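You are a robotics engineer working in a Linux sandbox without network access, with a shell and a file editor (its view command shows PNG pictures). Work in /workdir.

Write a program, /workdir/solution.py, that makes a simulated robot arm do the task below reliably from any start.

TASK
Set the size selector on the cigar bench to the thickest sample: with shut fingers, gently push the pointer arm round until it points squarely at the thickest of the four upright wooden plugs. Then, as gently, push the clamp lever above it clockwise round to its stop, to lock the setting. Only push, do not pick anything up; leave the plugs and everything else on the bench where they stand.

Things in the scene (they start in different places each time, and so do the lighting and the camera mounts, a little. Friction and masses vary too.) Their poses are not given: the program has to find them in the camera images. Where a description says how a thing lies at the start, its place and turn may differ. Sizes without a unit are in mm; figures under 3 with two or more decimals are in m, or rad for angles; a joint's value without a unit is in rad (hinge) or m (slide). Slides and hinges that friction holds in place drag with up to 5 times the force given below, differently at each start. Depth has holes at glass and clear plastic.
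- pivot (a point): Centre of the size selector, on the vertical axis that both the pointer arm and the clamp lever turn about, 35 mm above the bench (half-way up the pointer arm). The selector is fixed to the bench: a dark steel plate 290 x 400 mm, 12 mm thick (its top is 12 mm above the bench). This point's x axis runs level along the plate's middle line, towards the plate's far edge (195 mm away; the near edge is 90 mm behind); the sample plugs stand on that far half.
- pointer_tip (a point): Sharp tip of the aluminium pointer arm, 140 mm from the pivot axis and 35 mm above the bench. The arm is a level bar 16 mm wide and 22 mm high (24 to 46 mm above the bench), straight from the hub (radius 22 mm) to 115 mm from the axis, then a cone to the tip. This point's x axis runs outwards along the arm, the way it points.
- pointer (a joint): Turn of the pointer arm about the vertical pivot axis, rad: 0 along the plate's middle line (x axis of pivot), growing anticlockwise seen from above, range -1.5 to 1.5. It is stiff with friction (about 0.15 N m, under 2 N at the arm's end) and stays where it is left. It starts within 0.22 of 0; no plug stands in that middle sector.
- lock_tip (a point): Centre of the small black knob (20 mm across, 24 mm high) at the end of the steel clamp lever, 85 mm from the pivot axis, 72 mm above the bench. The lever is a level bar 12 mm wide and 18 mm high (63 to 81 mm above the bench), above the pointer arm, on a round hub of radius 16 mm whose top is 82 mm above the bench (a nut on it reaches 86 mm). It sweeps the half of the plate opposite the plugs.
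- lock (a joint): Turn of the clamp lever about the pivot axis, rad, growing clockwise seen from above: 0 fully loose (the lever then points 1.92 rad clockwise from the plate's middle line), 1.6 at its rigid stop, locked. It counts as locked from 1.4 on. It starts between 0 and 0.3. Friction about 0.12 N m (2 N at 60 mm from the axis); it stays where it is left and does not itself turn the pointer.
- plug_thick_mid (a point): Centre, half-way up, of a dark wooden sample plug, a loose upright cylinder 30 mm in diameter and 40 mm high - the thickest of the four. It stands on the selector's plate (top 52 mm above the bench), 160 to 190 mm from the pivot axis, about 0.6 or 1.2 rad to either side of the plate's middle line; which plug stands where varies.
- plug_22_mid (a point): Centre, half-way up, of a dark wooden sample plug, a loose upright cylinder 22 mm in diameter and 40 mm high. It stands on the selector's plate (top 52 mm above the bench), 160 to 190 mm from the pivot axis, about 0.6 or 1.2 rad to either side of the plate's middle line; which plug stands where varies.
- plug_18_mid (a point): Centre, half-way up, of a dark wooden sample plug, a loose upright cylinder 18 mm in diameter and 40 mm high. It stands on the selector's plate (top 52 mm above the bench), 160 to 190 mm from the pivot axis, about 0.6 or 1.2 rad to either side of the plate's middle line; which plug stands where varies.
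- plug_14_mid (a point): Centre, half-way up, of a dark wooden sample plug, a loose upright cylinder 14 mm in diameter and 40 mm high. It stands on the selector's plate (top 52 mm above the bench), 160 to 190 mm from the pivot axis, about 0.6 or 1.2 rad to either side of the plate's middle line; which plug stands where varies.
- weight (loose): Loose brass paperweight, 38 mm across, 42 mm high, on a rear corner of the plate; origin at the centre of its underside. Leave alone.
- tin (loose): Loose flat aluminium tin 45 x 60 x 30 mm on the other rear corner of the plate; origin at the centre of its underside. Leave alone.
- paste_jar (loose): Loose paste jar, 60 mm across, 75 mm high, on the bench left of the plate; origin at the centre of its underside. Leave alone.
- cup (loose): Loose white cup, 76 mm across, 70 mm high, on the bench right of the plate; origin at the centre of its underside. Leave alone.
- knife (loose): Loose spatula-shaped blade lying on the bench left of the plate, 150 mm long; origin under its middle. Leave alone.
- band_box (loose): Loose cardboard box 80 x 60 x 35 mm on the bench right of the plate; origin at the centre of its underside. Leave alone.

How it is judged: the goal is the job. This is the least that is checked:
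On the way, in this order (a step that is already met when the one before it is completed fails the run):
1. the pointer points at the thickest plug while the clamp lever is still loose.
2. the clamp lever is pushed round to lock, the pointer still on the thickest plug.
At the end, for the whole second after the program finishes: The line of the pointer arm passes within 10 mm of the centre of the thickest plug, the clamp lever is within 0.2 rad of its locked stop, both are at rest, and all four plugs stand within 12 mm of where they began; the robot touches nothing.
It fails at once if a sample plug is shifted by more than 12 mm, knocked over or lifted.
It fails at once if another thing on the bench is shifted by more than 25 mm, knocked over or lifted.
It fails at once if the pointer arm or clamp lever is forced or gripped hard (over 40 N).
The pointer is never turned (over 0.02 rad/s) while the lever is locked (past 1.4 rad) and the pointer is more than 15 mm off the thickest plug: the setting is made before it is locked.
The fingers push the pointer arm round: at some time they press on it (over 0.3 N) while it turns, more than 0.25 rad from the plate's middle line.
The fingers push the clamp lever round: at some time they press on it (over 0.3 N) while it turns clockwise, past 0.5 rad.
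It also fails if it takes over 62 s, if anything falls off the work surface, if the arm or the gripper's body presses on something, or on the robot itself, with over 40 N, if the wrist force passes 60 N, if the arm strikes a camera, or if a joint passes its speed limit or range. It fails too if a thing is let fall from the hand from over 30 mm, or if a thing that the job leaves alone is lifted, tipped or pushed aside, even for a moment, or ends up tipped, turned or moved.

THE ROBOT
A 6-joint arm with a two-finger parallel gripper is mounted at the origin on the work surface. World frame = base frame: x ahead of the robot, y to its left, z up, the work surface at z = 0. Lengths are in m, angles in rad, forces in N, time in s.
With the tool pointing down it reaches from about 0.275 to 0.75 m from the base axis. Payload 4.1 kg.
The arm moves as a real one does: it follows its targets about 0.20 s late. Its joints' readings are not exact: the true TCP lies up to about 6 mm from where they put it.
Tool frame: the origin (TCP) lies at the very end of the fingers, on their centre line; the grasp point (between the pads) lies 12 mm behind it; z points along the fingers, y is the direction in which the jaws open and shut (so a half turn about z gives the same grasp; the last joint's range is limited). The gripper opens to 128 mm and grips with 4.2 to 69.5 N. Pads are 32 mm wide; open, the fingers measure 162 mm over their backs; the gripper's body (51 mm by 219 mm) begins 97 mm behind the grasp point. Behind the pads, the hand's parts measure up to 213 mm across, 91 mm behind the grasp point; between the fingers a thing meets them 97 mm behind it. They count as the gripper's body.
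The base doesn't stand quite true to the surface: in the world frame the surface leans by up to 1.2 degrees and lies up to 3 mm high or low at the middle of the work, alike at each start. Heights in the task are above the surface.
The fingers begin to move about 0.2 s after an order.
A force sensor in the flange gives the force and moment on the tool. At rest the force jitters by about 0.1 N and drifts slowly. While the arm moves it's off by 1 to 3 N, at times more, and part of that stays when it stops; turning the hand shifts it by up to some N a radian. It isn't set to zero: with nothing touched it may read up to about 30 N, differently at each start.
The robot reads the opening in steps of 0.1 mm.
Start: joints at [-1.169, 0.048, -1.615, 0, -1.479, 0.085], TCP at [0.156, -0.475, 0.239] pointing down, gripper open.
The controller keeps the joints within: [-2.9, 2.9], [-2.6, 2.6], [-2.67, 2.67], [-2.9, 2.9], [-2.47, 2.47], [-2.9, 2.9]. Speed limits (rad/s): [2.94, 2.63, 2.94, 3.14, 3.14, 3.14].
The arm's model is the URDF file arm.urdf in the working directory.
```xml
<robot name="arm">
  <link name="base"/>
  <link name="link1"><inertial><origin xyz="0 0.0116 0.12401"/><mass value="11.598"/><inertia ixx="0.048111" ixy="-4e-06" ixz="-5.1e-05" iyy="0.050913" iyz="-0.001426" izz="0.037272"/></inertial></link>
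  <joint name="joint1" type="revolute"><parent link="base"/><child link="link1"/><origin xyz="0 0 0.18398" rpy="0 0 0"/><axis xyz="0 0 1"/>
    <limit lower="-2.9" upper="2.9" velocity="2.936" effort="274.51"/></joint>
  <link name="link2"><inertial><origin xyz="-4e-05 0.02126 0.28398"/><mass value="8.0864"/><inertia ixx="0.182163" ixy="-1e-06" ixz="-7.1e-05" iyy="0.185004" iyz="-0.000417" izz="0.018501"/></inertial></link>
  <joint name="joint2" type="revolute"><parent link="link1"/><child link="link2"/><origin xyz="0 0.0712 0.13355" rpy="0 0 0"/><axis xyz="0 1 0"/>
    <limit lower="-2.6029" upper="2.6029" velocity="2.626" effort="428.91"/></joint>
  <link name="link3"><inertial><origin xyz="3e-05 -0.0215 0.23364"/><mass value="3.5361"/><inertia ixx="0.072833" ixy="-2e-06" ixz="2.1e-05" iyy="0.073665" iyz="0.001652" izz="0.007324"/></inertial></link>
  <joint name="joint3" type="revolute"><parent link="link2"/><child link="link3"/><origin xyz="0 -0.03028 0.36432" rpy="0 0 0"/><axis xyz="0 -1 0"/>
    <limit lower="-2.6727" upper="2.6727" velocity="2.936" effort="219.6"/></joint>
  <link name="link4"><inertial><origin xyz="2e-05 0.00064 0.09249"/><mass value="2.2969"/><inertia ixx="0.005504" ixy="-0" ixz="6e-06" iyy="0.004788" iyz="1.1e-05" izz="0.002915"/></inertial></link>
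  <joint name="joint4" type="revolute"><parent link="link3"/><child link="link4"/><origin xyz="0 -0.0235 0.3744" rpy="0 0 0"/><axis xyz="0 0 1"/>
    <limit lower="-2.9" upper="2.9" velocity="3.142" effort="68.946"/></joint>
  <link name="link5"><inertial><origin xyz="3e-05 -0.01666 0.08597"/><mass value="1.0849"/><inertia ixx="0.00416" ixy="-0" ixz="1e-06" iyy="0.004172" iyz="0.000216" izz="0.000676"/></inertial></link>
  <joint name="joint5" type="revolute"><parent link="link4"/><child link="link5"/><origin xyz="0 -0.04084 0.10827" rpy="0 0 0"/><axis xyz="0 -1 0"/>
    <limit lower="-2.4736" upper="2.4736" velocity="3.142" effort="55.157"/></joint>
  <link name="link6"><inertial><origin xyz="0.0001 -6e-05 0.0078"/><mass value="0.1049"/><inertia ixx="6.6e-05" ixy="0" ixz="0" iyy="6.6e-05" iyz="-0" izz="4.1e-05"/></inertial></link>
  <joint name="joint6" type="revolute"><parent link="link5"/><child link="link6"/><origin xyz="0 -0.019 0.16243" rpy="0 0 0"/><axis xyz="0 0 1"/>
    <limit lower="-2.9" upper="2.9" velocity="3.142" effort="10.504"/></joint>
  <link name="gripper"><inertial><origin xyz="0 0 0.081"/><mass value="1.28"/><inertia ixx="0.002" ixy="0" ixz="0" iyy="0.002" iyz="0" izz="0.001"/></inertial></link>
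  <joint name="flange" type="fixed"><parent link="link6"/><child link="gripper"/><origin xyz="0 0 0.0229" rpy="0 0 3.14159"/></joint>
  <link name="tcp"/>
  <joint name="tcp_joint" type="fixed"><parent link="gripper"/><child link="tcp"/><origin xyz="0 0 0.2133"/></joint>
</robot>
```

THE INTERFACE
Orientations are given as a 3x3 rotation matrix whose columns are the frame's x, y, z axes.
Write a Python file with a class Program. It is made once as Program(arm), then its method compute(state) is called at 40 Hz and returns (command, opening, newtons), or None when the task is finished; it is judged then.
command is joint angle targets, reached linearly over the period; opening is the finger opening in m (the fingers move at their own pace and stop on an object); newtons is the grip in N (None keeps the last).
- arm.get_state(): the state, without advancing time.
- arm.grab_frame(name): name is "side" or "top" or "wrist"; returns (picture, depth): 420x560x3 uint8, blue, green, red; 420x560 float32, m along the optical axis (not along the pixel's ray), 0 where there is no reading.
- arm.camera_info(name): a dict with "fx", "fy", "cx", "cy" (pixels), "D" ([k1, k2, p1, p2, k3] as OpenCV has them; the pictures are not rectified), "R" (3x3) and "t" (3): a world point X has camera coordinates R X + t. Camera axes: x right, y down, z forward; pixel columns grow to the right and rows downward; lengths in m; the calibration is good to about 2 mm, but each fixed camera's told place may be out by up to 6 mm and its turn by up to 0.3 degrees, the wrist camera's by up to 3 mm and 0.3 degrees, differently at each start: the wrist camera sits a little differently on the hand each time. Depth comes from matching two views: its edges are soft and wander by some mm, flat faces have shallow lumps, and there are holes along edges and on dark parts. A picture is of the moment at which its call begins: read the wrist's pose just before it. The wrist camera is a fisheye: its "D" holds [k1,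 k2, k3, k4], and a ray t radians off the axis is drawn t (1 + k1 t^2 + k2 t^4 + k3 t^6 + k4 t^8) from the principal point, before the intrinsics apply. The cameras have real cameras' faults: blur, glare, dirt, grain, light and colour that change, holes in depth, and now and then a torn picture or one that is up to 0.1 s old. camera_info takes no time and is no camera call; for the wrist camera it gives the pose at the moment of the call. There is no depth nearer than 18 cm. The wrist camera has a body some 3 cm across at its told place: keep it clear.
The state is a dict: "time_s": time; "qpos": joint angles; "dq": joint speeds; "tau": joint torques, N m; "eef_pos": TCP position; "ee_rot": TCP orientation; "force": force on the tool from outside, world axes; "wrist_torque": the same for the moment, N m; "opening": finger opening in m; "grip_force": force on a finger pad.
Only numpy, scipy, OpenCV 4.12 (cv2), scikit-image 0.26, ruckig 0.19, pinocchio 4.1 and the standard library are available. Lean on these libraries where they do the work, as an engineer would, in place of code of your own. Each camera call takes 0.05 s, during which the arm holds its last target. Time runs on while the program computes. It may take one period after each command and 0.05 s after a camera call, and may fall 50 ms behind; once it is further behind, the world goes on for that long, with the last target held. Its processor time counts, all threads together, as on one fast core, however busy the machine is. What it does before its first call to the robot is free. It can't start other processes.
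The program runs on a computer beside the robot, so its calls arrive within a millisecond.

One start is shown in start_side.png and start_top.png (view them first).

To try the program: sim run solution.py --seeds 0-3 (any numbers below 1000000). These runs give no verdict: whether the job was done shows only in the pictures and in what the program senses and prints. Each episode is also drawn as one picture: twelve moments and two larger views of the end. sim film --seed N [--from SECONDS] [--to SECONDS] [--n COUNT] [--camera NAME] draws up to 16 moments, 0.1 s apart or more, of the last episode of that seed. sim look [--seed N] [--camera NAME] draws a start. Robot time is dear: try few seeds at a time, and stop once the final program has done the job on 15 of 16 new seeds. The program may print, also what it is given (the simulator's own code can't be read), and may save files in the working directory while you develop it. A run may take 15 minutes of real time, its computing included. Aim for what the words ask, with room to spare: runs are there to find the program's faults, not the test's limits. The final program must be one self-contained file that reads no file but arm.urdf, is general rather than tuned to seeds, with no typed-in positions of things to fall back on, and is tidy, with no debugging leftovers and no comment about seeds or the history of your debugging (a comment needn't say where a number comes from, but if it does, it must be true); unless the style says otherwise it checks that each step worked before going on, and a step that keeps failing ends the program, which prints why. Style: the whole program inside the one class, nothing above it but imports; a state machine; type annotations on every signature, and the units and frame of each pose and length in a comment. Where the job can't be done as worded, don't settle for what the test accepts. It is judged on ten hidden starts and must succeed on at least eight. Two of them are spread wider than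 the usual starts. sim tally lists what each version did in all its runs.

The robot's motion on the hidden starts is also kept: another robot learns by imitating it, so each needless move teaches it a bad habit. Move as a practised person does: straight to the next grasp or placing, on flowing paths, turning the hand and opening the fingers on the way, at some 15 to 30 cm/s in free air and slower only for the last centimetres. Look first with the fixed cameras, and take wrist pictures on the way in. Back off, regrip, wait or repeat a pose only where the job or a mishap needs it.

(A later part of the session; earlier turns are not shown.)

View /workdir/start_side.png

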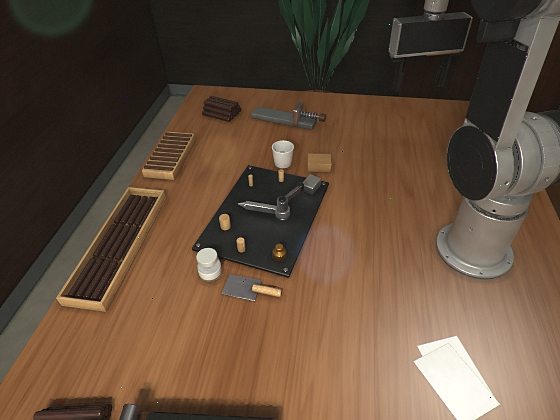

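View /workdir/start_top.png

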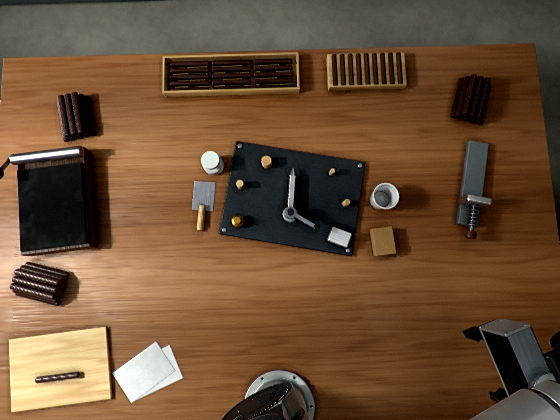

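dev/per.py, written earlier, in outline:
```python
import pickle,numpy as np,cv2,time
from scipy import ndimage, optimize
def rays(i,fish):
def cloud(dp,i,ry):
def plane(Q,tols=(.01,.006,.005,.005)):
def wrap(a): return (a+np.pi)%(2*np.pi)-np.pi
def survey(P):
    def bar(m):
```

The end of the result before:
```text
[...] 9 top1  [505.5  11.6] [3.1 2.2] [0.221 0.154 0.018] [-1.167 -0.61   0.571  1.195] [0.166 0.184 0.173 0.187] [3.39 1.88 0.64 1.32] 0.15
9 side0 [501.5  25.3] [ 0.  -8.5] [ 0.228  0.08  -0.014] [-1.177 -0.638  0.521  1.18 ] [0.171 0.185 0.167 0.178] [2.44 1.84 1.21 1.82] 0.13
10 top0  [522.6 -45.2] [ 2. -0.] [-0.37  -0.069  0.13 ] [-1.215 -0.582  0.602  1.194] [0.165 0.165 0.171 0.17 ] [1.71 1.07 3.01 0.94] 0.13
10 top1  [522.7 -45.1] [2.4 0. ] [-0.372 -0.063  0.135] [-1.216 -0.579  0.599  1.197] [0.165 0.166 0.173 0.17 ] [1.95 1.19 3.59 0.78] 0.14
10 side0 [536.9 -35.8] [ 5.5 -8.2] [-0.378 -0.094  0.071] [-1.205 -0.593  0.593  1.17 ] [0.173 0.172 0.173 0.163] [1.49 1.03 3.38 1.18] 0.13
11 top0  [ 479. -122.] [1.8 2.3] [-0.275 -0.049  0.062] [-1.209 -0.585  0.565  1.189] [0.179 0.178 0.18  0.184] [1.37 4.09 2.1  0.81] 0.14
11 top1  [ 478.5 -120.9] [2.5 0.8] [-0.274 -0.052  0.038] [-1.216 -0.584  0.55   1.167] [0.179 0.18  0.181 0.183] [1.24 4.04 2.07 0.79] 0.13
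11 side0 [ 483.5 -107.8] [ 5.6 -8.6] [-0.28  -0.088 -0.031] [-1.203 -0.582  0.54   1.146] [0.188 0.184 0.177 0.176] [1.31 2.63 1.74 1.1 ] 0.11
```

```bash
cd /workdir; cat > dev/exp.py <<'E'
import numpy as np, pickle, sys, pinocchio as pin
E
sed -n '1,/^if __name__/p' dev/per.py | head -n -1 >> dev/exp.py; cat >> dev/exp.py <<'E'
class Program:
    def __init__(s, arm):
        s.arm=arm; s.m=pin.buildModelFromUrdf('arm.urdf'); s.d=s.m.createData(); s.f=s.m.getFrameId('tcp')
        s.g=s.run(); s.log=[]; s.fr={}
    def ik(s,x):
        c,n=np.cos(x[3]),np.sin(x[3]);R=np.array([[c,n,0],[n,-c,0],[0,0,-1.]])
        q=s.q
        for _ in range(4):
            J=pin.computeFrameJacobian(s.m,s.d,q,s.f,pin.LOCAL_WORLD_ALIGNED);T=pin.updateFramePlacement(s.m,s.d,s.f)
            q=q+np.linalg.solve(J,np.r_[x[:3]-T.translation,pin.log3(R@T.rotation.T)])
        s.q=q;s.x=x;return q
    def mv(s,fn,T):
        n=int(T*40)
        for k in range(1,n+1):
            u=k/n;yield s.ik(fn(u*u*(3-2*u)))
    def line(s,b,T):
        a=s.x.copy();yield from s.mv(lambda u:a+(b-a)*u,T)
    def snap(s,name):
        for _ in range(16): yield s.q
        for n in ['wrist','top','side']:
            st=s.arm.get_state();i=s.arm.camera_info(n);im,dp=s.arm.grab_frame(n);s.fr[name+n]=(im,dp,i,st)
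    def run(s):
        st=s.st;s.q=st['qpos'].copy();R=st['ee_rot'];s.x=np.r_[st['eef_pos'],np.arctan2(R[1,0],R[0,0])]
        i=s.arm.camera_info('top');im,dp=s.arm.grab_frame('top');S=survey(cloud(dp,i,rays(i,False)))
        p=S['p']+S['off']*.7;c=S['c']
        def P(r,a,z,h):
            xy=p+r*np.array([np.cos(a),np.sin(a)]);return np.r_[xy,z+c@[*xy,1],h]
        q=max(S['pl'],key=lambda q:q[1])[0]-S['off']*.7;goal=np.arctan2(q[1],q[0]);sg=np.sign(goal-S['ptr']);print(S,goal)
        a=S['ptr']-sg*.45
        yield from s.line(P(.095,a,.13,a),2.5); yield from s.snap('a')
        yield from s.line(P(.095,a,.07,a),.6); yield from s.snap('b')
        yield from s.line(P(.095,a,.03,a),.6); yield from s.snap('c')
        b=goal-sg*.25
        yield from s.mv(lambda u:P(.095,a+(b-a)*u,.03,a+(b-a)*u+sg*.25*min(1,u*3)),3); yield from s.snap('d')
        yield from s.line(P(.095,b-sg*.1,.03,b+sg*.25),.4)
        yield from s.line(P(.095,b-sg*.1,.066,b+sg*.25),.5); yield from s.snap('e')
        a=b-sg*.1;h=s.x[3];l=S['lev']+.5
        yield from s.mv(lambda u:P(.095-.01*u,a+(l-a)*u,.066,h+(l+np.pi/2-.3-h)*u),1.5); yield from s.snap('f')
        e=S['yaw']-3.52+.31+.12
        yield from s.mv(lambda u:P(.085,l+(e-l)*u,.066,l+(e-l)*u+np.pi/2-.3),3); yield from s.snap('g')
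        f0=s.st['force'].copy();a=e
        while np.linalg.norm(s.st['force']-f0)<12 and a>e-.3:
            a-=.1/40;yield s.ik(P(.085,a,.066,a+np.pi/2-.3))
        print('stop',a-(S['yaw']-3.52),s.st['time_s'])
        yield from s.line(P(.085,a+.1,.066,s.x[3]),.2)
        yield from s.line(P(.085,a+.1,.15,s.x[3]),.6); yield from s.snap('h')
        pickle.dump((s.log,s.fr,S),open('/workdir/dev/data/exp.pkl','wb'))
    def compute(s, st):
        s.st=st
        q=next(s.g,None)
        s.log.append((st,s.x))
        return None if q is None else (q,0.,20.)
E
sim run dev/exp.py --seeds 2; ls pics
```

```text
seed 2: ran (20.52 s, 0.05 s of it while the program computed)
  peaks (forces smoothed over 0.04 s; joint_speed as a share of its limit): {'wrist_N': 18.86, 'joint_speed': 0.28}
  printed:
    {'p': array([ 0.49816695, -0.11344048]), 'c': array([-0.00030058, -0.01094318,  0.00317967]), 'yaw': np.float64(-0.32343935996493184), 'off': array([0.00320648, 0.00076271]), 'ptr': np.float64(-0.15523553542383217), 'lev': np.float64(-2.3667406748421755), 'pl': [(array([ 0.01430879, -0.16999937]), np.float64(0.9682550164523215), np.float64(0.007450578581127443)), (array([ 0.09898711, -0.13968861]), np.float64(3.898203543785189), np.float64(0.012520711328697734)), (array([0.17025481, 0.04217387]), np.float64(1.7845288102142034), np.float64(0.00934413380647812)), (array([0.11987213, 0.13348226]), np.float64(1.3321504998850595), np.float64(0.008531678970235046))]} -0.9668662625972698
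    stop 0.24750000000000405 17.875
seed 2 drawn, picture: /workdir/pics/film_13_2.png
1 run
film_13_2.png
```

View /workdir/pics/film_13_2.png

```bash
cd /workdir; cat > dev/v3.py <<'E'
import sys;sys.path.insert(0,'dev')
from per import *
log,fr,S=pickle.load(open('dev/data/exp.pkl','rb'))
ry=rays(fr['awrist'][2],True);out=[];o2=[]
for n in 'abcdefgh':
    im,dp,i,st=fr[n+'wrist']
    W=(ry*dp[...,None]-i['t'])@i['R'];H=W[...,2]-W[...,:2]@S['c'][:2]-S['c'][2]
    h=cv2.applyColorMap(np.clip((H+.02)/.12*255,0,255).astype('u1'),cv2.COLORMAP_TURBO);h[dp==0]=0
    out.append(cv2.resize(np.hstack([im[70:290,140:420],h[70:290,140:420]]),None,fx=1.8,fy=1.8))
    o2.append(cv2.resize(np.hstack([fr[n+'side'][0][80:260,170:410],fr[n+'top'][0][120:300,200:440]]),None,fx=2.1,fy=2.1,interpolation=cv2.INTER_CUBIC))
for o,f in((out,'a'),(o2,'b')): cv2.imwrite(f'/tmp/{f}.png',np.vstack([np.hstack(o[i:i+2]) for i in (0,2,4,6)]))
np.set_printoptions(precision=3,suppress=True,linewidth=200)
for st,x in log[::6]: print(round(st['time_s'],2),x,((st['eef_pos']-x[:3])*1e3).round(1),(st['force']-log[0][0]['force']).round(1),st['opening'])
E
python dev/v3.py
```

View /tmp/a.png

View /tmp/b.png

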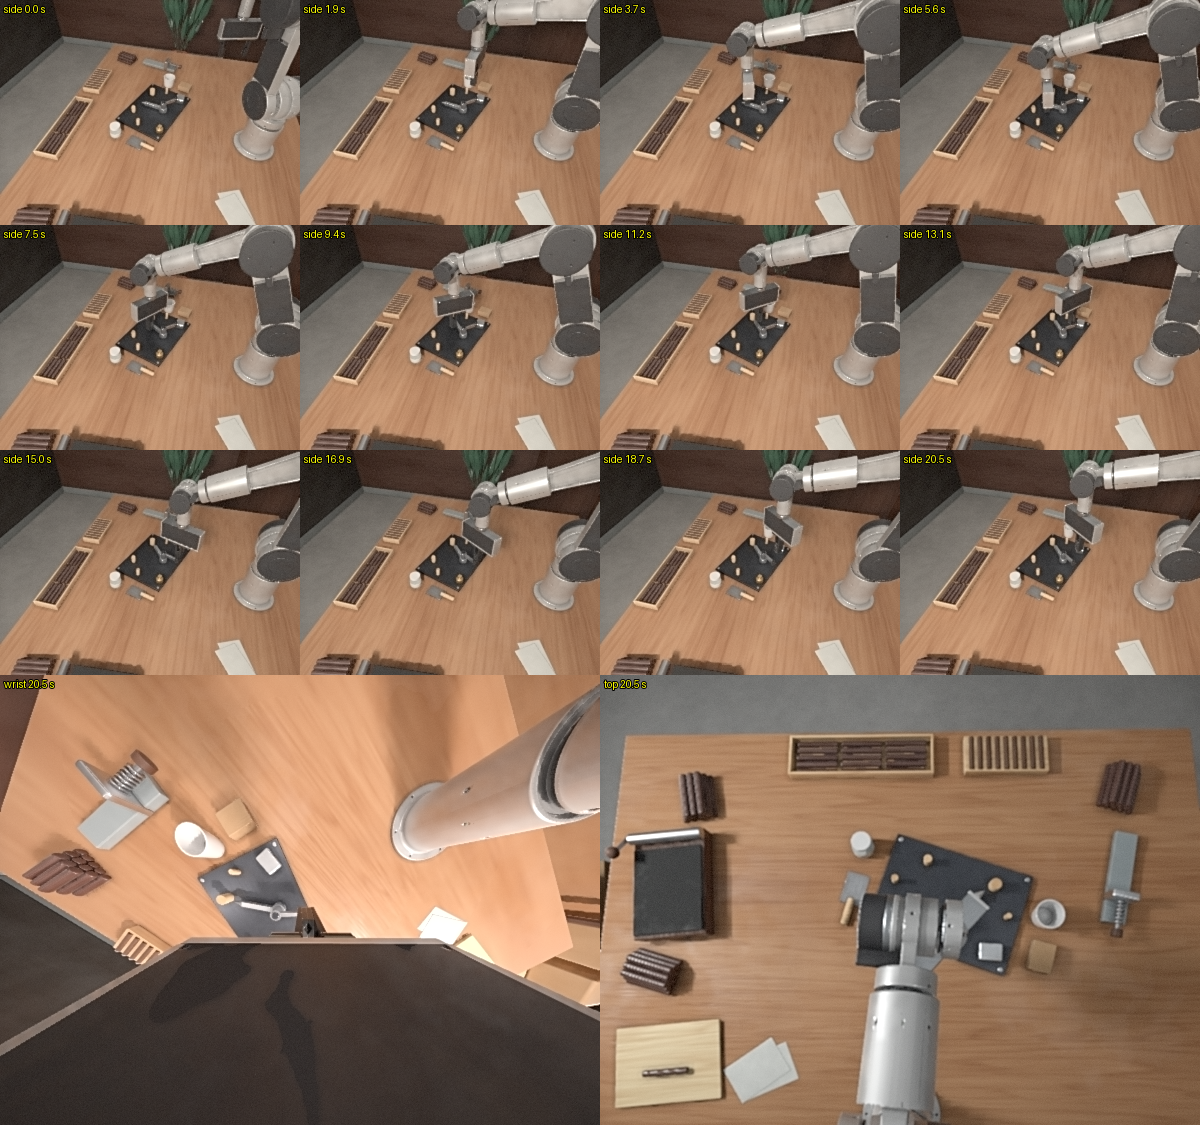

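```text
0.0 [ 0.156 -0.474  0.238 -1.254] [-0.1 -0.1  0. ] [0. 0. 0.] 0.12852
0.25 [ 0.162 -0.469  0.236 -1.232] [-6.1 -5.3  1.3] [-0.  -0.5  0.2] 0.12852
0.4 [ 0.176 -0.457  0.233 -1.182] [-16.7 -14.7   3.3] [-0.8 -0.7 -0.1] 0.115425
0.55 [ 0.197 -0.438  0.228 -1.108] [-26.3 -23.4   5.8] [-0.4 -0.2  0.5] 0.084645
0.7 [ 0.224 -0.414  0.222 -1.012] [-34.5 -30.9   8.3] [0.4 0.  0.4] 0.05292
0.85 [ 0.255 -0.386  0.214 -0.9  ] [-41.5 -37.3  10.3] [-0.2 -0.3  0.2] 0.02106
1.0 [ 0.29  -0.354  0.206 -0.775] [-47.1 -42.3  11.7] [-0.4  0.6  0.9] 0.001215
1.15 [ 0.328 -0.321  0.197 -0.641] [-51.1 -45.9  12.9] [-0.4 -0.6  1.4] 0.000405
1.3 [ 0.367 -0.286  0.187 -0.503] [-53.5 -48.1  13.8] [-0.  -0.9 -0.4] 0.000405
1.45 [ 0.406 -0.251  0.178 -0.364] [-54.3 -48.9  14.5] [ 0.1  0.9 -1. ] 0.000405
1.6 [ 0.444 -0.217  0.169 -0.228] [-54.2 -47.8  13.8] [ 0.2  2.  -0.4] 0.000405
1.75 [ 0.48  -0.185  0.16  -0.1  ] [-52.  -45.6  13.2] [-0.1  0.2 -0.4] 0.000405
1.9 [ 0.513 -0.155  0.153  0.017] [-48.2 -42.   12.2] [-0.6  1.1  1.5] 0.000405
2.05 [ 0.542 -0.13   0.146  0.119] [-42.8 -36.8  10.7] [0.1 1.  0.1] 0.000405
2.2 [ 0.565 -0.109  0.14   0.201] [-35.7 -30.1   8.8] [-0.5  2.6 -0.8] 0.000405
2.35 [ 0.581 -0.094  0.136  0.259] [-27.  -22.1   6.4] [-0.1  2.6  0. ] 0.000405
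2.5 [ 0.59  -0.086  0.134  0.291] [-16.4 -12.7   3.6] [-0.4  2.  -0.3] 0.000405
2.65 [ 0.591 -0.085  0.134  0.295] [-5.1 -4.1  1. ] [-0.1  2.4 -0.4] 0.000405
2.8 [ 0.591 -0.085  0.134  0.295] [-1.3 -1.   0.1] [-0.6  2.1 -0.2] 0.000405
2.95 [ 0.591 -0.085  0.134  0.295] [-0.9 -0.8  0.4] [-1.   1.4 -0.1] 0.000405
3.25 [ 0.591 -0.085  0.127  0.295] [-0.  -0.2  7.3] [-0.6  1.3  0.2] 0.000405
3.4 [ 0.591 -0.085  0.108  0.295] [ 1.3 -0.1 23.6] [-0.4  1.8  1. ] 0.000405
3.55 [ 0.591 -0.085  0.086  0.295] [ 1.1 -0.1 29.7] [-0.1  2.1  0.9] 0.000405
3.7 [ 0.591 -0.085  0.074  0.295] [-1.2  0.1 18.9] [-0.7  1.4  0.2] 0.000405
3.85 [ 0.591 -0.085  0.074  0.295] [-2.2  0.2  2.9] [-0.8  2.   0.1] 0.000405
4.0 [ 0.591 -0.085  0.074  0.295] [-0.7  0.1  0. ] [-0.3  2.1  0.2] 0.000405
4.15 [ 0.591 -0.085  0.074  0.295] [ 0.4 -0.   1. ] [-0.8  1.8  0.3] 0.000405
4.45 [ 0.591 -0.085  0.066  0.295] [ 0.6 -0.   8.8] [-0.5  2.1  0.8] 0.000405
4.6 [ 0.591 -0.085  0.051  0.295] [ 1.4 -0.1 18.8] [-0.3  1.7  0.9] 0.000405
4.75 [ 0.591 -0.085  0.038  0.295] [ 0.4 -0.  18.7] [-0.5  1.9  0.2] 0.000405
4.9 [ 0.591 -0.085  0.034  0.295] [-1.2  0.1  8.1] [-0.8  1.6 -0.5] 0.000405
5.05 [ 0.591 -0.085  0.034  0.295] [-1.5  0.1  0.3] [-1.1  1.9 -0.4] 0.000405
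5.2 [ 0.591 -0.085  0.034  0.295] [-0.2  0.   0. ] [-0.7  2.  -0.1] 0.000405
5.5 [ 0.591 -0.085  0.034  0.292] [0.3 0.2 0.4] [-1.1  1.8  0.2] 0.000405
5.65 [ 0.592 -0.087  0.034  0.267] [-0.1  1.5  0.4] [-0.9  2.   0. ] 0.000405
5.8 [ 0.592 -0.089  0.034  0.219] [-0.8  3.7  0.3] [-0.7  1.9  0.3] 0.000405
5.95 [ 0.593 -0.093  0.034  0.152] [-0.8  5.   0.1] [-0.8  2.1 -0.3] 0.000405
6.1 [ 0.594 -0.097  0.034  0.067] [-0.9  6.1 -0.1] [-0.6  2.2 -0.2] 0.000405
6.25 [ 0.595 -0.103  0.034 -0.032] [-0.8  7.3 -0.1] [-0.4  1.3 -0.1] 0.000405
6.4 [ 0.595 -0.109  0.034 -0.143] [-0.4  8.3 -0.1] [-0.8  1.6 -0. ] 0.000405
6.55 [ 0.595 -0.115  0.034 -0.263] [ 0.1  9.1 -0.1] [ 0.4  1.7 -0.3] 0.000405
6.7 [ 0.595 -0.122  0.034 -0.348] [ 1.5 10.6 -0.1] [ 5.2  9.2 -4.2] 0.000405
6.85 [ 0.594 -0.129  0.034 -0.423] [ 2.9 11.  -0. ] [ 6.9  6.5 -3.3] 0.000405
7.0 [ 0.592 -0.136  0.034 -0.499] [ 4.  10.9  0. ] [ 7.7  5.5 -3.7] 0.000405
7.15 [ 0.59  -0.143  0.035 -0.574] [ 5.  10.6  0.1] [ 8.2  5.2 -2.6] 0.000405
7.3 [ 0.588 -0.15   0.035 -0.647] [ 5.9 10.   0. ] [ 8.3  4.3 -0.3] 0.000405
7.45 [ 0.585 -0.156  0.035 -0.716] [6.6 9.2 0.1] [ 9.3  2.8 -1.6] 0.000405
7.6 [ 0.582 -0.161  0.035 -0.779] [6.9 8.3 0.2] [ 9.2  2.6 -1.1] 0.000405
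7.75 [ 0.58  -0.165  0.035 -0.836] [6.9 7.1 0.2] [ 8.9  2.  -2.3] 0.000405
7.9 [ 0.577 -0.169  0.035 -0.885] [6.7 5.8 0.3] [ 8.   0.8 -1.9] 0.000405
8.05 [ 0.575 -0.172  0.035 -0.923] [6.2 4.5 0.3] [ 9.   1.3 -1.3] 0.000405
8.2 [ 0.573 -0.174  0.035 -0.951] [5.4 3.2 0.4] [ 9.1  0.3 -1.7] 0.000405
8.35 [ 0.572 -0.175  0.035 -0.965] [4.3 1.7 0.4] [ 8.8  0.2 -1.6] 0.000405
8.5 [ 0.572 -0.175  0.035 -0.967] [3.2 0.4 0.4] [ 8.9 -0.5 -2. ] 0.000405
8.65 [ 0.572 -0.175  0.035 -0.967] [ 2.8 -0.2  0.4] [ 8.7 -0.5 -1.8] 0.000405
8.8 [ 0.572 -0.175  0.035 -0.967] [ 2.7 -0.2  0.4] [ 8.4 -0.5 -1.6] 0.000405
9.1 [ 0.573 -0.174  0.035 -0.967] [ 1.4 -2.   0.4] [ 8.6 -0.4 -1.6] 0.000405
9.25 [ 0.577 -0.17   0.035 -0.967] [-1.9 -5.6  0.5] [ 3.5 -0.3 -0.4] 0.000405
9.4 [ 0.578 -0.168  0.035 -0.967] [-2.9 -3.9 -0.1] [0.  0.3 0.1] 0.000405
9.55 [ 0.578 -0.168  0.045 -0.967] [ -0.6  -0.8 -10.2] [ 0.2  0.2 -0.3] 0.000405
9.7 [ 0.578 -0.168  0.061 -0.967] [ -1.7   0.2 -21.4] [ 0.4 -0.1 -0.8] 0.000405
9.85 [ 0.578 -0.168  0.071 -0.967] [ -0.4  -0.1 -16.3] [ 0.3  0.2 -0.5] 0.000405
10.0 [ 0.578 -0.168  0.071 -0.967] [ 1.9 -0.6 -1.9] [-0.2  0.4  1.3] 0.000405
10.15 [ 0.578 -0.168  0.071 -0.967] [ 1.1 -0.4  0.8] [ 0.2  0.1 -0.3] 0.000405
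10.3 [ 0.578 -0.168  0.071 -0.967] [ 0.2  0.  -0.2] [ 0.5  0.  -0.5] 0.000405
10.6 [ 0.575 -0.171  0.071 -0.953] [ 2.7  3.4 -0.5] [ 0.2  0.1 -0.1] 0.000405
10.75 [ 0.568 -0.178  0.071 -0.922] [ 7.8  8.9 -0.9] [ 0.8  0.7 -0.3] 0.000405
10.9 [ 0.557 -0.186  0.071 -0.879] [13.2 11.2 -0.7] [0.9 0.4 0.8] 0.000405
11.05 [ 0.543 -0.194  0.071 -0.827] [18.  10.6 -0.3] [0.7 1.1 0.7] 0.000405
11.2 [ 0.527 -0.199  0.071 -0.772] [21.3  7.9 -0.3] [0.7 0.9 0.6] 0.000405
11.35 [ 0.51  -0.201  0.071 -0.718] [22.2  3.8 -0.2] [-0.1  0.3 -0.5] 0.000405
11.5 [ 0.496 -0.2    0.071 -0.668] [20.6 -0.2  0. ] [ 0.   0.4 -0.2] 0.000405
11.65 [ 0.485 -0.197  0.071 -0.629] [16.6 -2.9  0.2] [ 0.3 -0.  -0.1] 0.000405
11.8 [ 0.478 -0.195  0.071 -0.603] [11.  -3.4  0.4] [-0.4  0.9  0.5] 0.000405
11.95 [ 0.476 -0.194  0.071 -0.596] [ 4.7 -1.8  0.5] [0.4 0.8 0.9] 0.000405
12.1 [ 0.476 -0.194  0.071 -0.596] [ 1.  -0.6  0.4] [ 0.3  0.9 -0.3] 0.000405
12.25 [ 0.476 -0.194  0.071 -0.596] [ 0.6 -0.5  0. ] [ 0.6  0.8 -0.1] 0.000405
12.55 [ 0.475 -0.194  0.071 -0.599] [ 0.1 -0.2 -0.4] [ 0.4  0.4 -0.3] 0.000405
12.7 [ 0.474 -0.194  0.071 -0.621] [ 1.9 -0.7 -0.1] [0.5 0.1 0.4] 0.000405
12.85 [ 0.47  -0.192  0.071 -0.662] [ 4.1 -1.5 -0.1] [0.3 1.  0.6] 0.000405
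13.0 [ 0.466 -0.19   0.071 -0.721] [ 5.8 -2.4 -0.1] [ 0.6  0.3 -0.3] 0.000405
13.15 [ 0.46  -0.188  0.071 -0.796] [ 7.3 -3.5  0. ] [1.  0.4 0.3] 0.000405
13.3 [ 0.454 -0.184  0.071 -0.883] [ 8.5 -4.9  0.1] [0.1 0.9 0.2] 0.000405
13.45 [ 0.447 -0.179  0.071 -0.98 ] [10.3 -7.2  0.3] [ 3.5 -4.7 -4.5] 0.000405
13.6 [ 0.44  -0.173  0.071 -1.085] [10.6 -8.7  0.4] [ 5.  -4.1 -4.6] 0.000405
13.75 [ 0.434 -0.166  0.071 -1.197] [ 10.4 -10.2   0.4] [ 5.9 -3.9 -4.7] 0.000405
13.9 [ 0.428 -0.158  0.071 -1.311] [  9.7 -11.6   0.6] [ 6.  -3.9 -3.4] 0.000405
14.05 [ 0.424 -0.149  0.071 -1.427] [  8.6 -12.7   0.7] [ 5.9 -4.6 -2.9] 0.000405
14.2 [ 0.42  -0.14   0.071 -1.542] [  7.3 -13.4   0.8] [ 4.9 -5.6 -2.3] 0.000405
14.35 [ 0.417 -0.131  0.07  -1.653] [  5.7 -13.6   0.9] [ 4.5 -6.5 -1.9] 0.000405
14.5 [ 0.416 -0.122  0.07  -1.759] [  4.1 -13.4   0.9] [ 3.9 -7.  -1.3] 0.000405
14.65 [ 0.415 -0.114  0.07  -1.856] [  2.6 -12.8   0.9] [ 3.2 -6.7  0.1] 0.000405
14.8 [ 0.416 -0.107  0.07  -1.943] [  1.4 -11.7   0.9] [ 2.  -7.6  0.1] 0.000405
14.95 [ 0.416 -0.101  0.07  -2.017] [  0.5 -10.3   0.9] [ 1.3 -7.9  0.9] 0.000405
15.1 [ 0.417 -0.096  0.07  -2.076] [-0.  -8.5  0.8] [ 0.1 -7.   1.4] 0.000405
15.25 [ 0.418 -0.092  0.07  -2.118] [-0.1 -6.5  0.7] [ 0.1 -7.3  1.1] 0.000405
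15.4 [ 0.418 -0.09   0.07  -2.14 ] [ 0.1 -4.2  0.6] [ 0.2 -7.7  2.1] 0.000405
15.55 [ 0.419 -0.09   0.07  -2.143] [ 0.6 -1.9  0.6] [-0.2 -7.4  0.7] 0.000405
15.7 [ 0.419 -0.09   0.07  -2.143] [ 0.8 -1.   0.6] [ 0.  -7.6  0.3] 0.000405
15.85 [ 0.419 -0.09   0.07  -2.143] [ 0.8 -0.9  0.6] [-0.6 -7.5  0.5] 0.000405
16.15 [ 0.419 -0.089  0.07  -2.155] [ 0.5 -1.9  0.6] [-0.6 -7.4  0.5] 0.000405
16.3 [ 0.419 -0.088  0.07  -2.17 ] [ 0.3 -2.5  0.6] [ 0.2 -7.7  0.5] 0.000405
16.45 [ 0.42  -0.087  0.07  -2.185] [ 0.1 -2.6  0.6] [-0.3 -7.5 -0.2] 0.000405
16.6 [ 0.42  -0.085  0.07  -2.2  ] [-0.  -2.6  0.7] [-0.8 -7.7 -0. ] 0.000405
16.75 [ 0.42  -0.084  0.07  -2.215] [-0.3 -2.5  0.6] [-0.9 -7.9  2. ] 0.000405
16.9 [ 0.421 -0.083  0.07  -2.23 ] [-0.4 -2.5  0.6] [-1.2 -7.9  2.6] 0.000405
17.05 [ 0.421 -0.082  0.07  -2.245] [-0.4 -2.5  0.6] [-0.9 -7.7  1.7] 0.000405
17.2 [ 0.422 -0.081  0.07  -2.26 ] [-0.4 -2.5  0.6] [-1.  -7.7  1.5] 0.000405
17.35 [ 0.422 -0.079  0.07  -2.275] [-0.5 -2.5  0.6] [-1.4 -7.   1.9] 0.000405
17.5 [ 0.423 -0.078  0.07  -2.29 ] [-0.5 -2.5  0.6] [-0.7 -8.   1.4] 0.000405
17.65 [ 0.423 -0.077  0.07  -2.305] [-0.6 -2.5  0.5] [-1.3 -8.9  2.4] 0.000405
17.8 [ 0.424 -0.076  0.07  -2.32 ] [-1.3 -3.4  0.5] [ -5.2 -14.3   4.4] 0.000405
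17.95 [ 0.422 -0.08   0.07  -2.325] [0.1 0.5 0.5] [ -7.7 -18.8   5.3] 0.000405
18.1 [ 0.421 -0.083  0.072 -2.325] [ 1.6  4.1 -1.3] [-4.3 -4.5  4.9] 0.000405
18.25 [ 0.421 -0.083  0.092 -2.325] [  0.3   1.7 -20.9] [-0.5 -0.9  0. ] 0.000405
18.4 [ 0.421 -0.083  0.122 -2.325] [ -2.9   0.6 -40.1] [-1.6 -1.3 -1.8] 0.000405
18.55 [ 0.421 -0.083  0.148 -2.325] [ -0.3   0.2 -37.4] [-1.4  0.1 -1.5] 0.000405
18.7 [ 0.421 -0.083  0.154 -2.325] [  2.1   0.  -14.7] [-1.3 -1.3  1.3] 0.000405
18.85 [ 0.421 -0.083  0.154 -2.325] [ 2.8 -0.1 -0.6] [-0.5 -0.8  0.7] 0.000405
19.0 [ 0.421 -0.083  0.154 -2.325] [-0.1  0.1 -1. ] [-1.3 -0.8 -0.5] 0.000405
```

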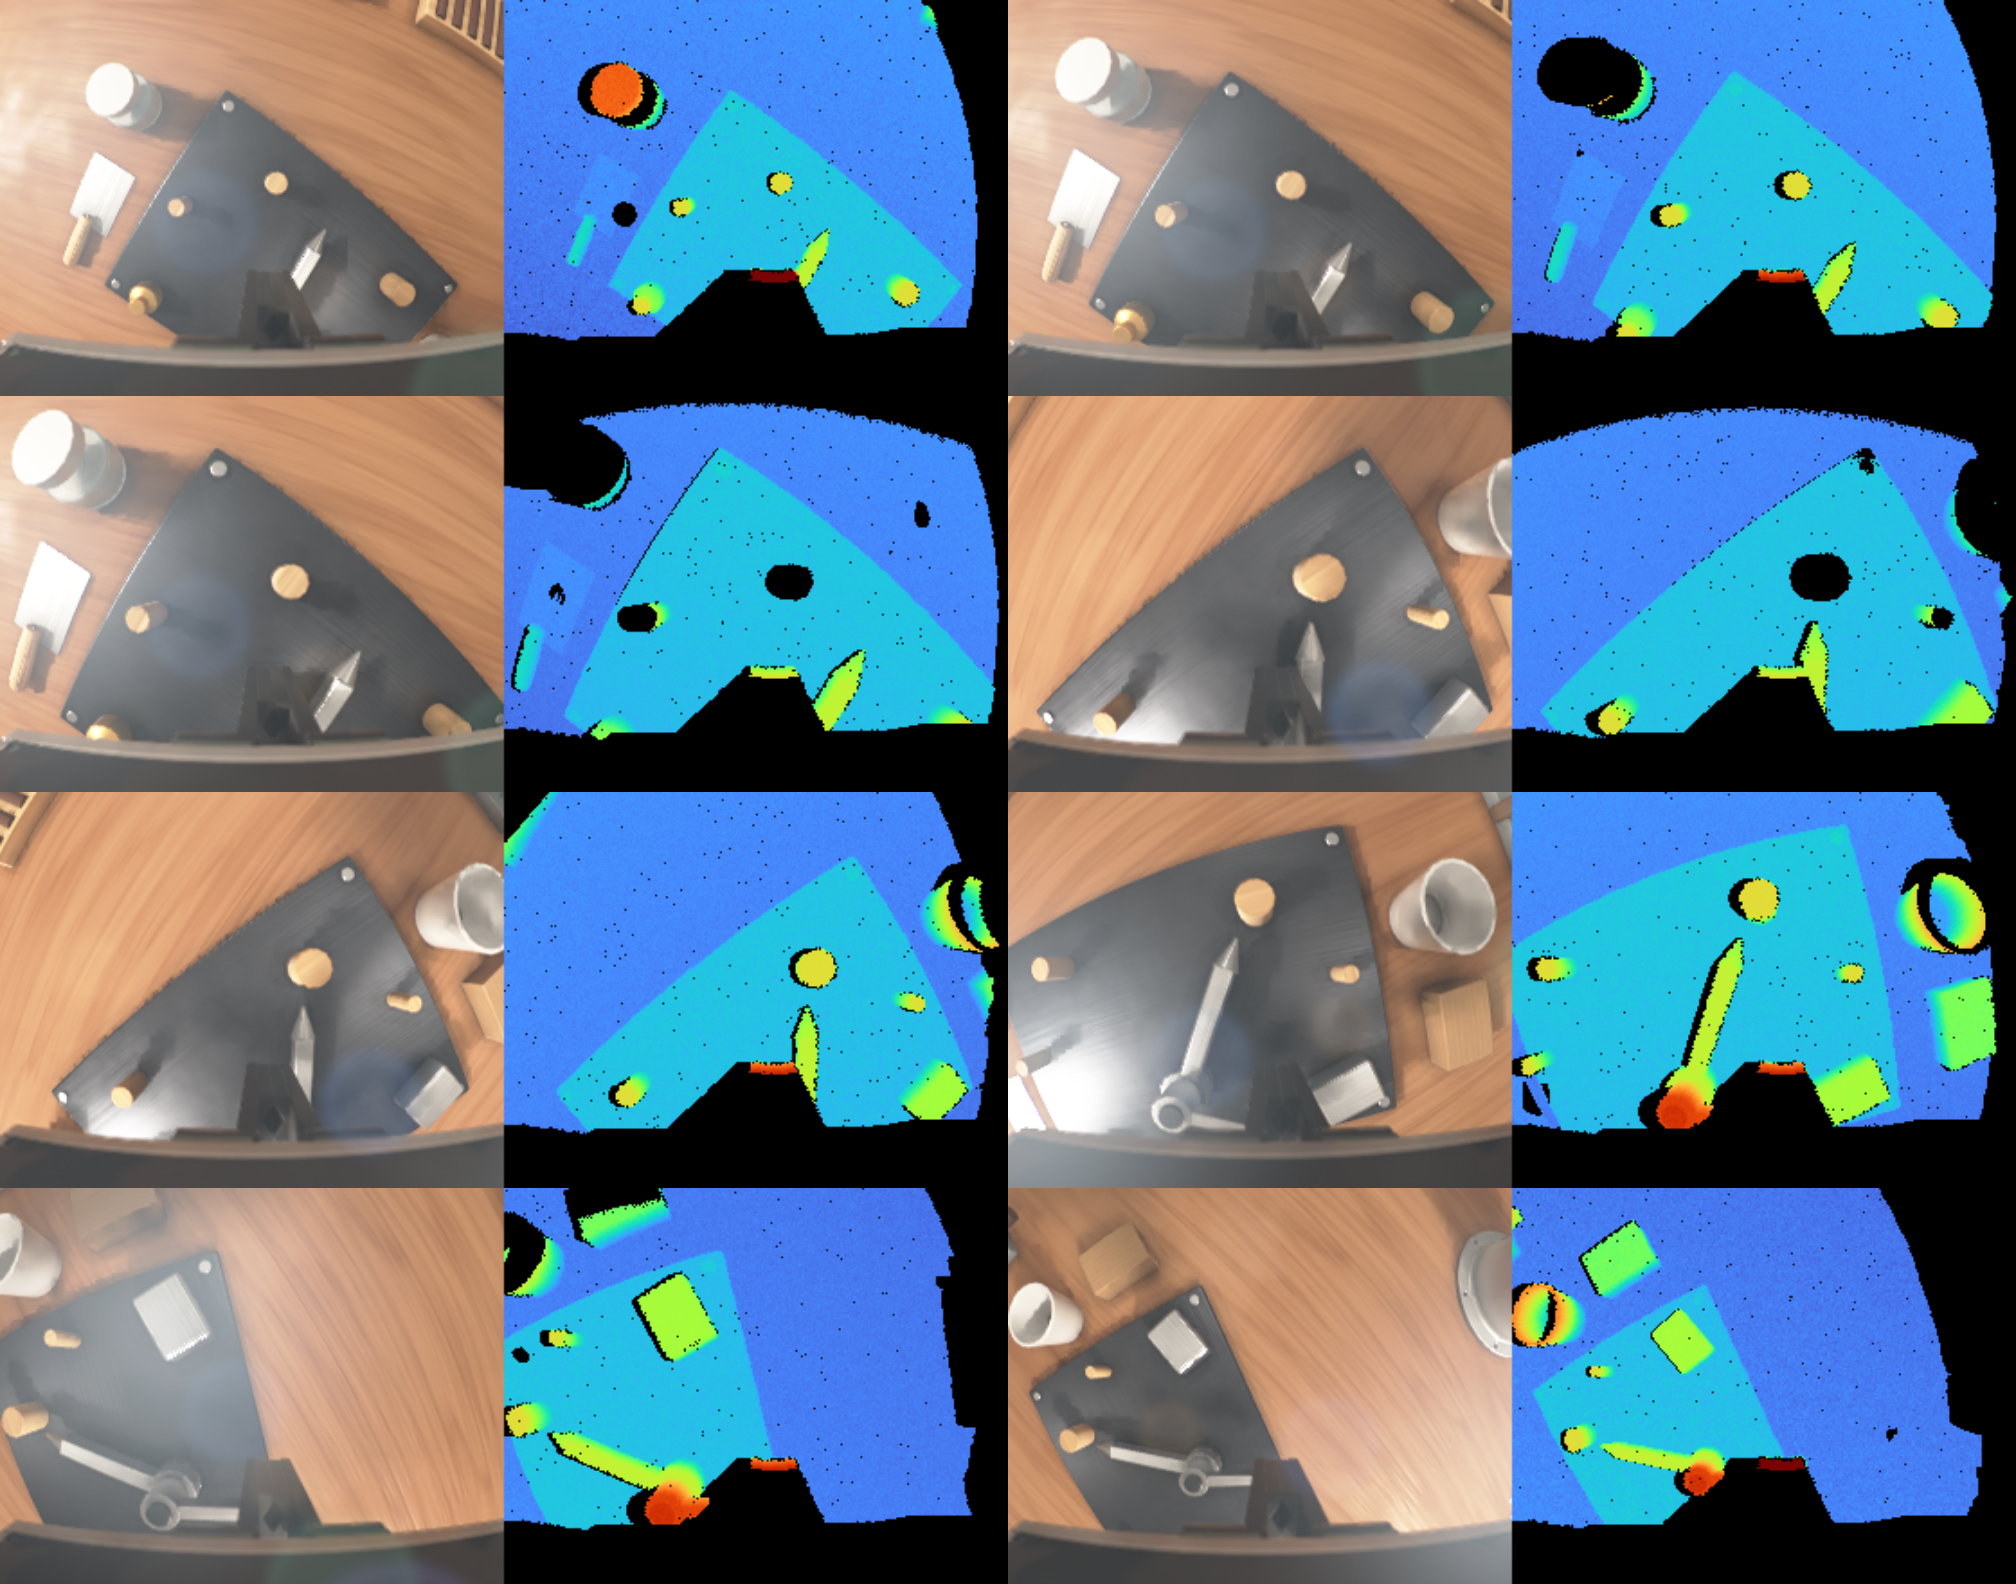

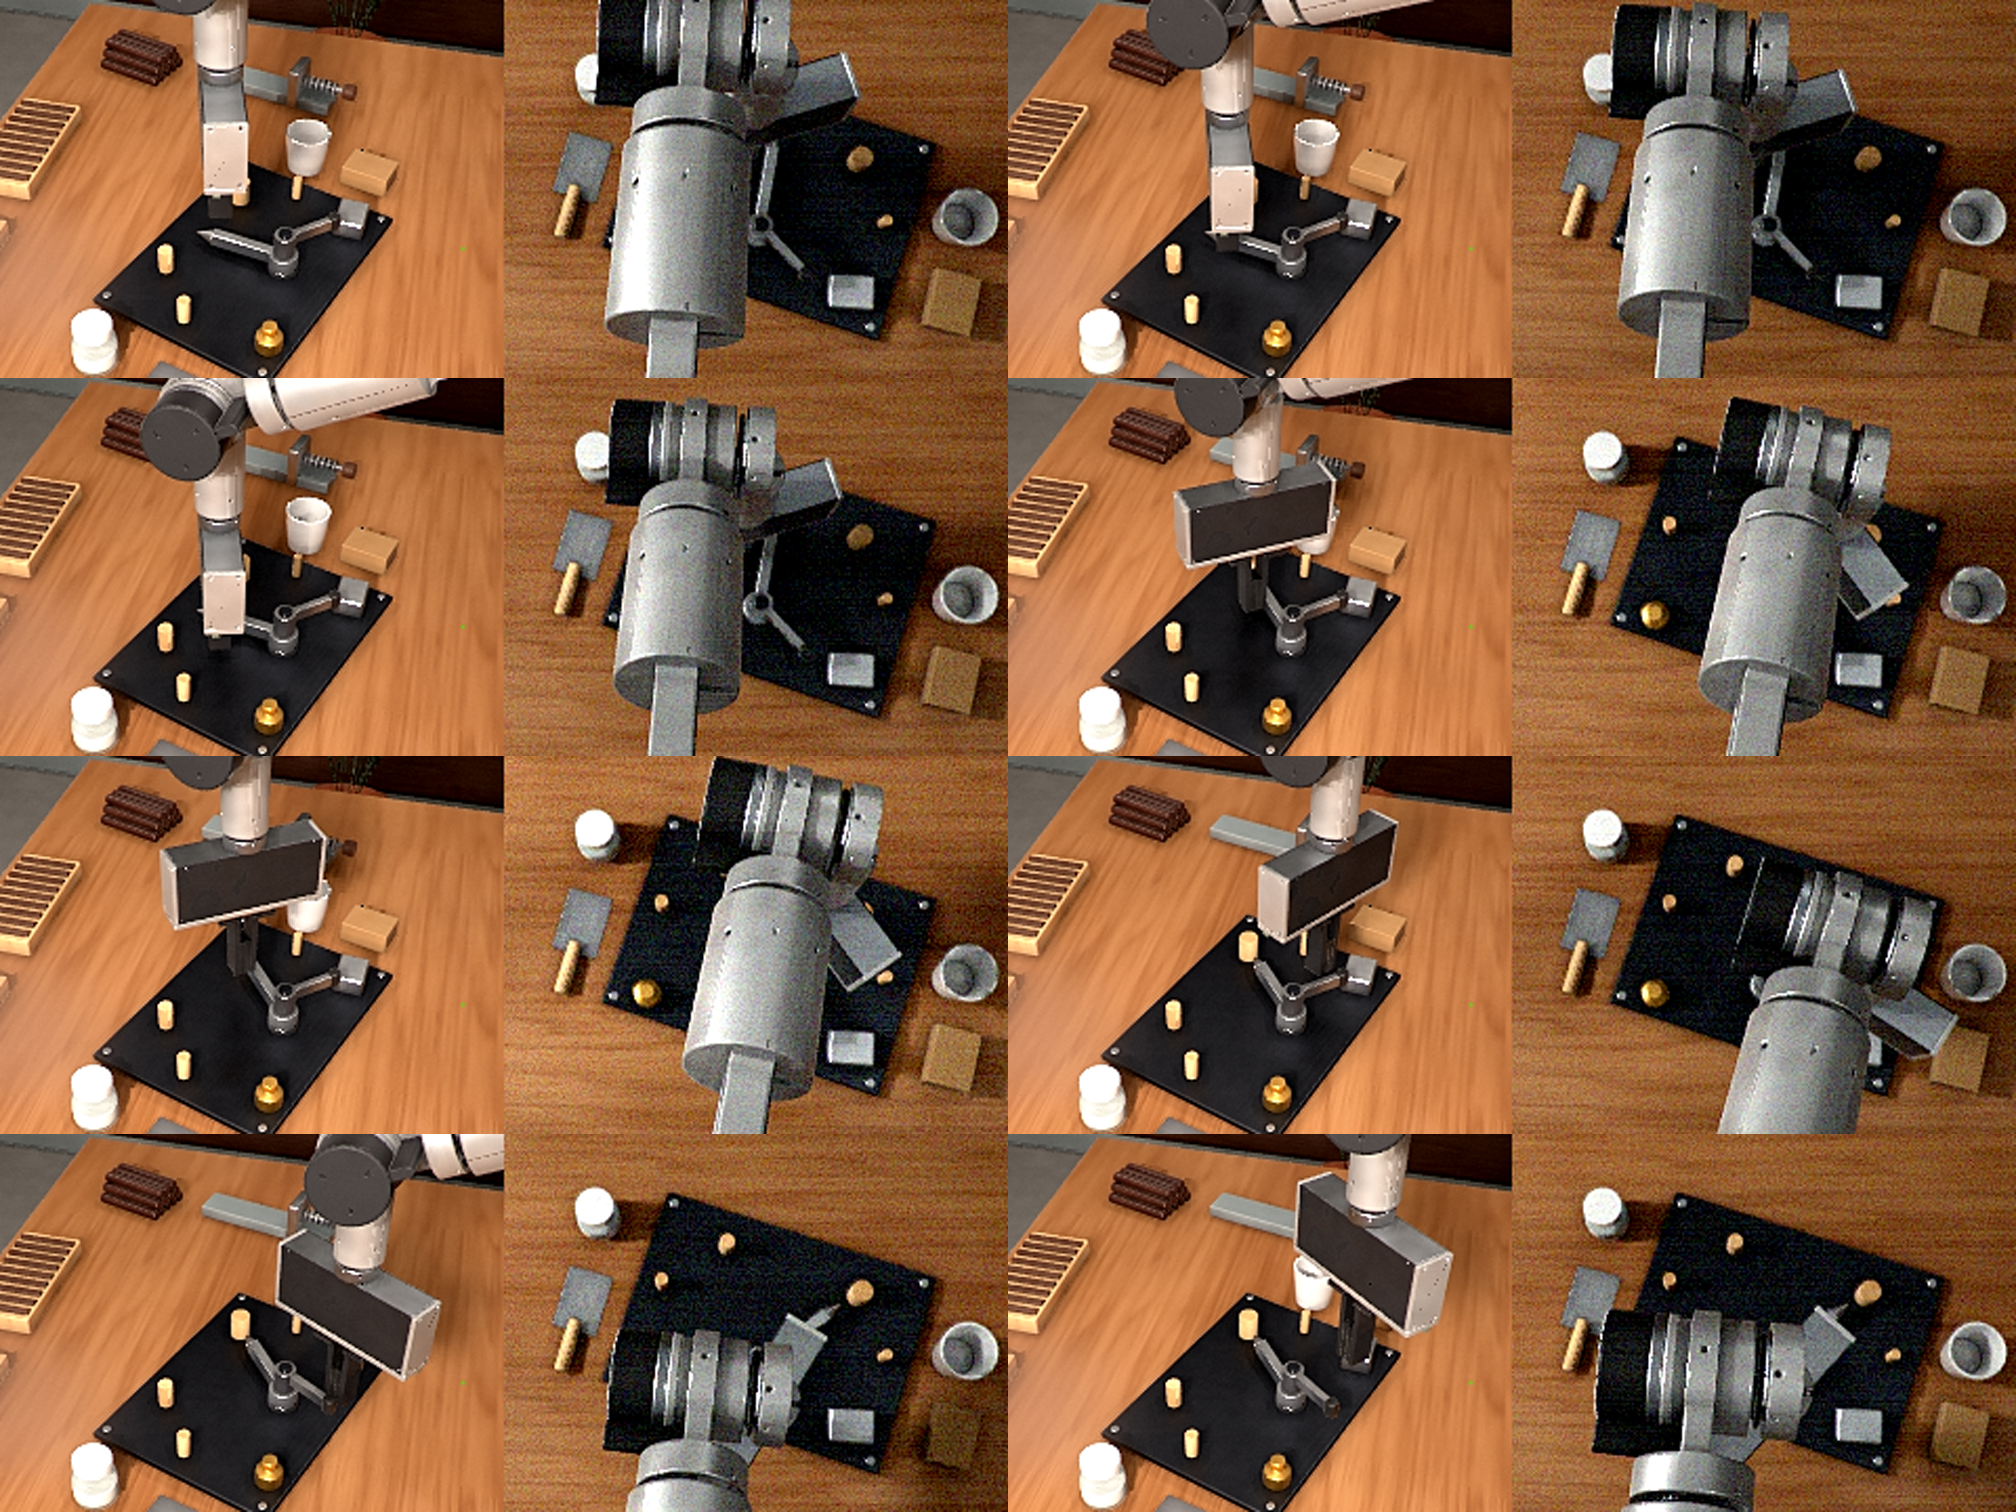

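```bash
cd /workdir; cat > dev/dim.py <<'E'
import sys;sys.path.insert(0,'dev')
from per import *
np.set_printoptions(precision=1,suppress=True,linewidth=200)
def go(P,eye,p,yaw,hubz,hubr):
    cs,sn=np.cos(yaw),np.sin(yaw);R=np.array([[cs,-sn,0],[sn,cs,0],[0,0,1]]);o=np.r_[p,0]
    L=(P-o)@R;e=(eye-o)@R
    L=L[(abs(L[:,0]-.055)<.18)&(abs(L[:,1])<.235)&(L[:,2]<.11)]
    c=plane(L[(abs(L[:,0]-.055)<.13)&(abs(L[:,1])<.185)],(.006,.004,.004))
    L[:,2]-=L[:,:2]@c[:2]+c[2]-.012;e[2]-=c[2]-.012
    pr=lambda Q,z:e[:2]+(Q[:,:2]-e[:2])*((e[2]-z)/(e[2]-Q[:,2]))[:,None]
    lo=L[L[:,2]<.018];D=pr(lo,.012);on=np.clip(lo[:,2]/.012,0,1)
    def res(x):
        cs,sn=np.cos(x[4]),np.sin(x[4]);u=D@[cs,sn];v=D@[-sn,cs]
        return np.clip(.5-np.max([u-x[0],x[1]-u,v-x[2],x[3]-v],0)/.01,0,1)-on
    x=optimize.least_squares(res,[.195,-.09,.2,-.2,0],x_scale=.01).x
    H=pr(L[(L[:,2]>hubz)],.082);q=np.zeros(2)
    for _ in range(8): q=H[np.linalg.norm(H-q,axis=1)<hubr].mean(0)
    return (x[:4]-q[[0,0,1,1]])*1e3
A=[]
for k in range(12):
    d=pickle.load(open(f'dev/data/s{k}.pkl','rb'))
    for n in('top0','top1'):
        im,dp,i=d[n];P=cloud(dp,i,rays(i,False));s=survey(P);A.append(go(P,-i['R'].T@i['t'],s['p'],s['yaw'],.076,.018))
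print(np.mean(A,0),np.std(A,0))
log,fr,S=pickle.load(open('dev/data/exp.pkl','rb'))
for n in 'fgh':
    im,dp,i,st=fr[n+'wrist'];print(go(cloud(dp,i,rays(i,True)),-i['R'].T@i['t'],S['p'],S['yaw'],.078,.02))
# fingertips and pointer in the tool frame
im,dp,i,st=fr['dwrist'];T=(cloud(dp,i,rays(i,True))-st['eef_pos'])@st['ee_rot']
for x0 in np.arange(.0,.05,.005):
    m=(T[:,0]>x0)&(T[:,0]<x0+.005)&(abs(T[:,1])<.05)&(T[:,2]<.008)
    if m.any():print(round(x0,3),m.sum(),np.percentile(T[m,1],[0,50,100])*1e3,np.percentile(T[m,2],[0,50,100])*1e3)
im,dp,i,st=fr['awrist'];T=(cloud(dp,i,rays(i,True))-st['eef_pos'])@st['ee_rot'];m=np.linalg.norm(T,axis=1)<.04;print(np.percentile(T[m],[0,50,100],axis=0)*1e3)
E
python dev/dim.py
```

```text
[ 200.8  -88.   199.9 -198.5] [1.3 1.1 1.5 1.5]
[ 197.7  -88.9  199.6 -196. ]
[ 201.5  -85.6  112.5 -196.4]
[ 201.1  -86.9  198.6 -198.1]
0.0 22 [21.9 26.6 31.3] [-16.3 -15.1 -13.8]
0.005 34 [20.6 26.9 32.6] [-16.3 -15.2 -13.6]
0.01 193 [-16.1   5.6  32.4] [-23. -15.  -1.]
0.015 46 [16.3 23.8 31.8] [-17.1 -15.2 -11.4]
0.02 69 [14.6 22.5 35.3] [-16.2 -13.4  -1.1]
0.025 52 [16.  23.7 35.6] [-13.4 -11.2   5.4]
0.03 39 [17.4 23.9 31.7] [-12.   -9.8  -3.8]
0.035 30 [19.1 23.5 28.6] [-9.8 -8.2 -5. ]
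0.04 18 [21.7 24.2 26.8] [-8.3 -6.8 -1.6]
0.045 2 [23.4 23.8 24.2] [-6.3 -5.  -3.6]
[[ 11.1 -16.1 -23.1]
 [ 12.9   0.5 -14.3]
 [ 14.2  17.7   2. ]]
```

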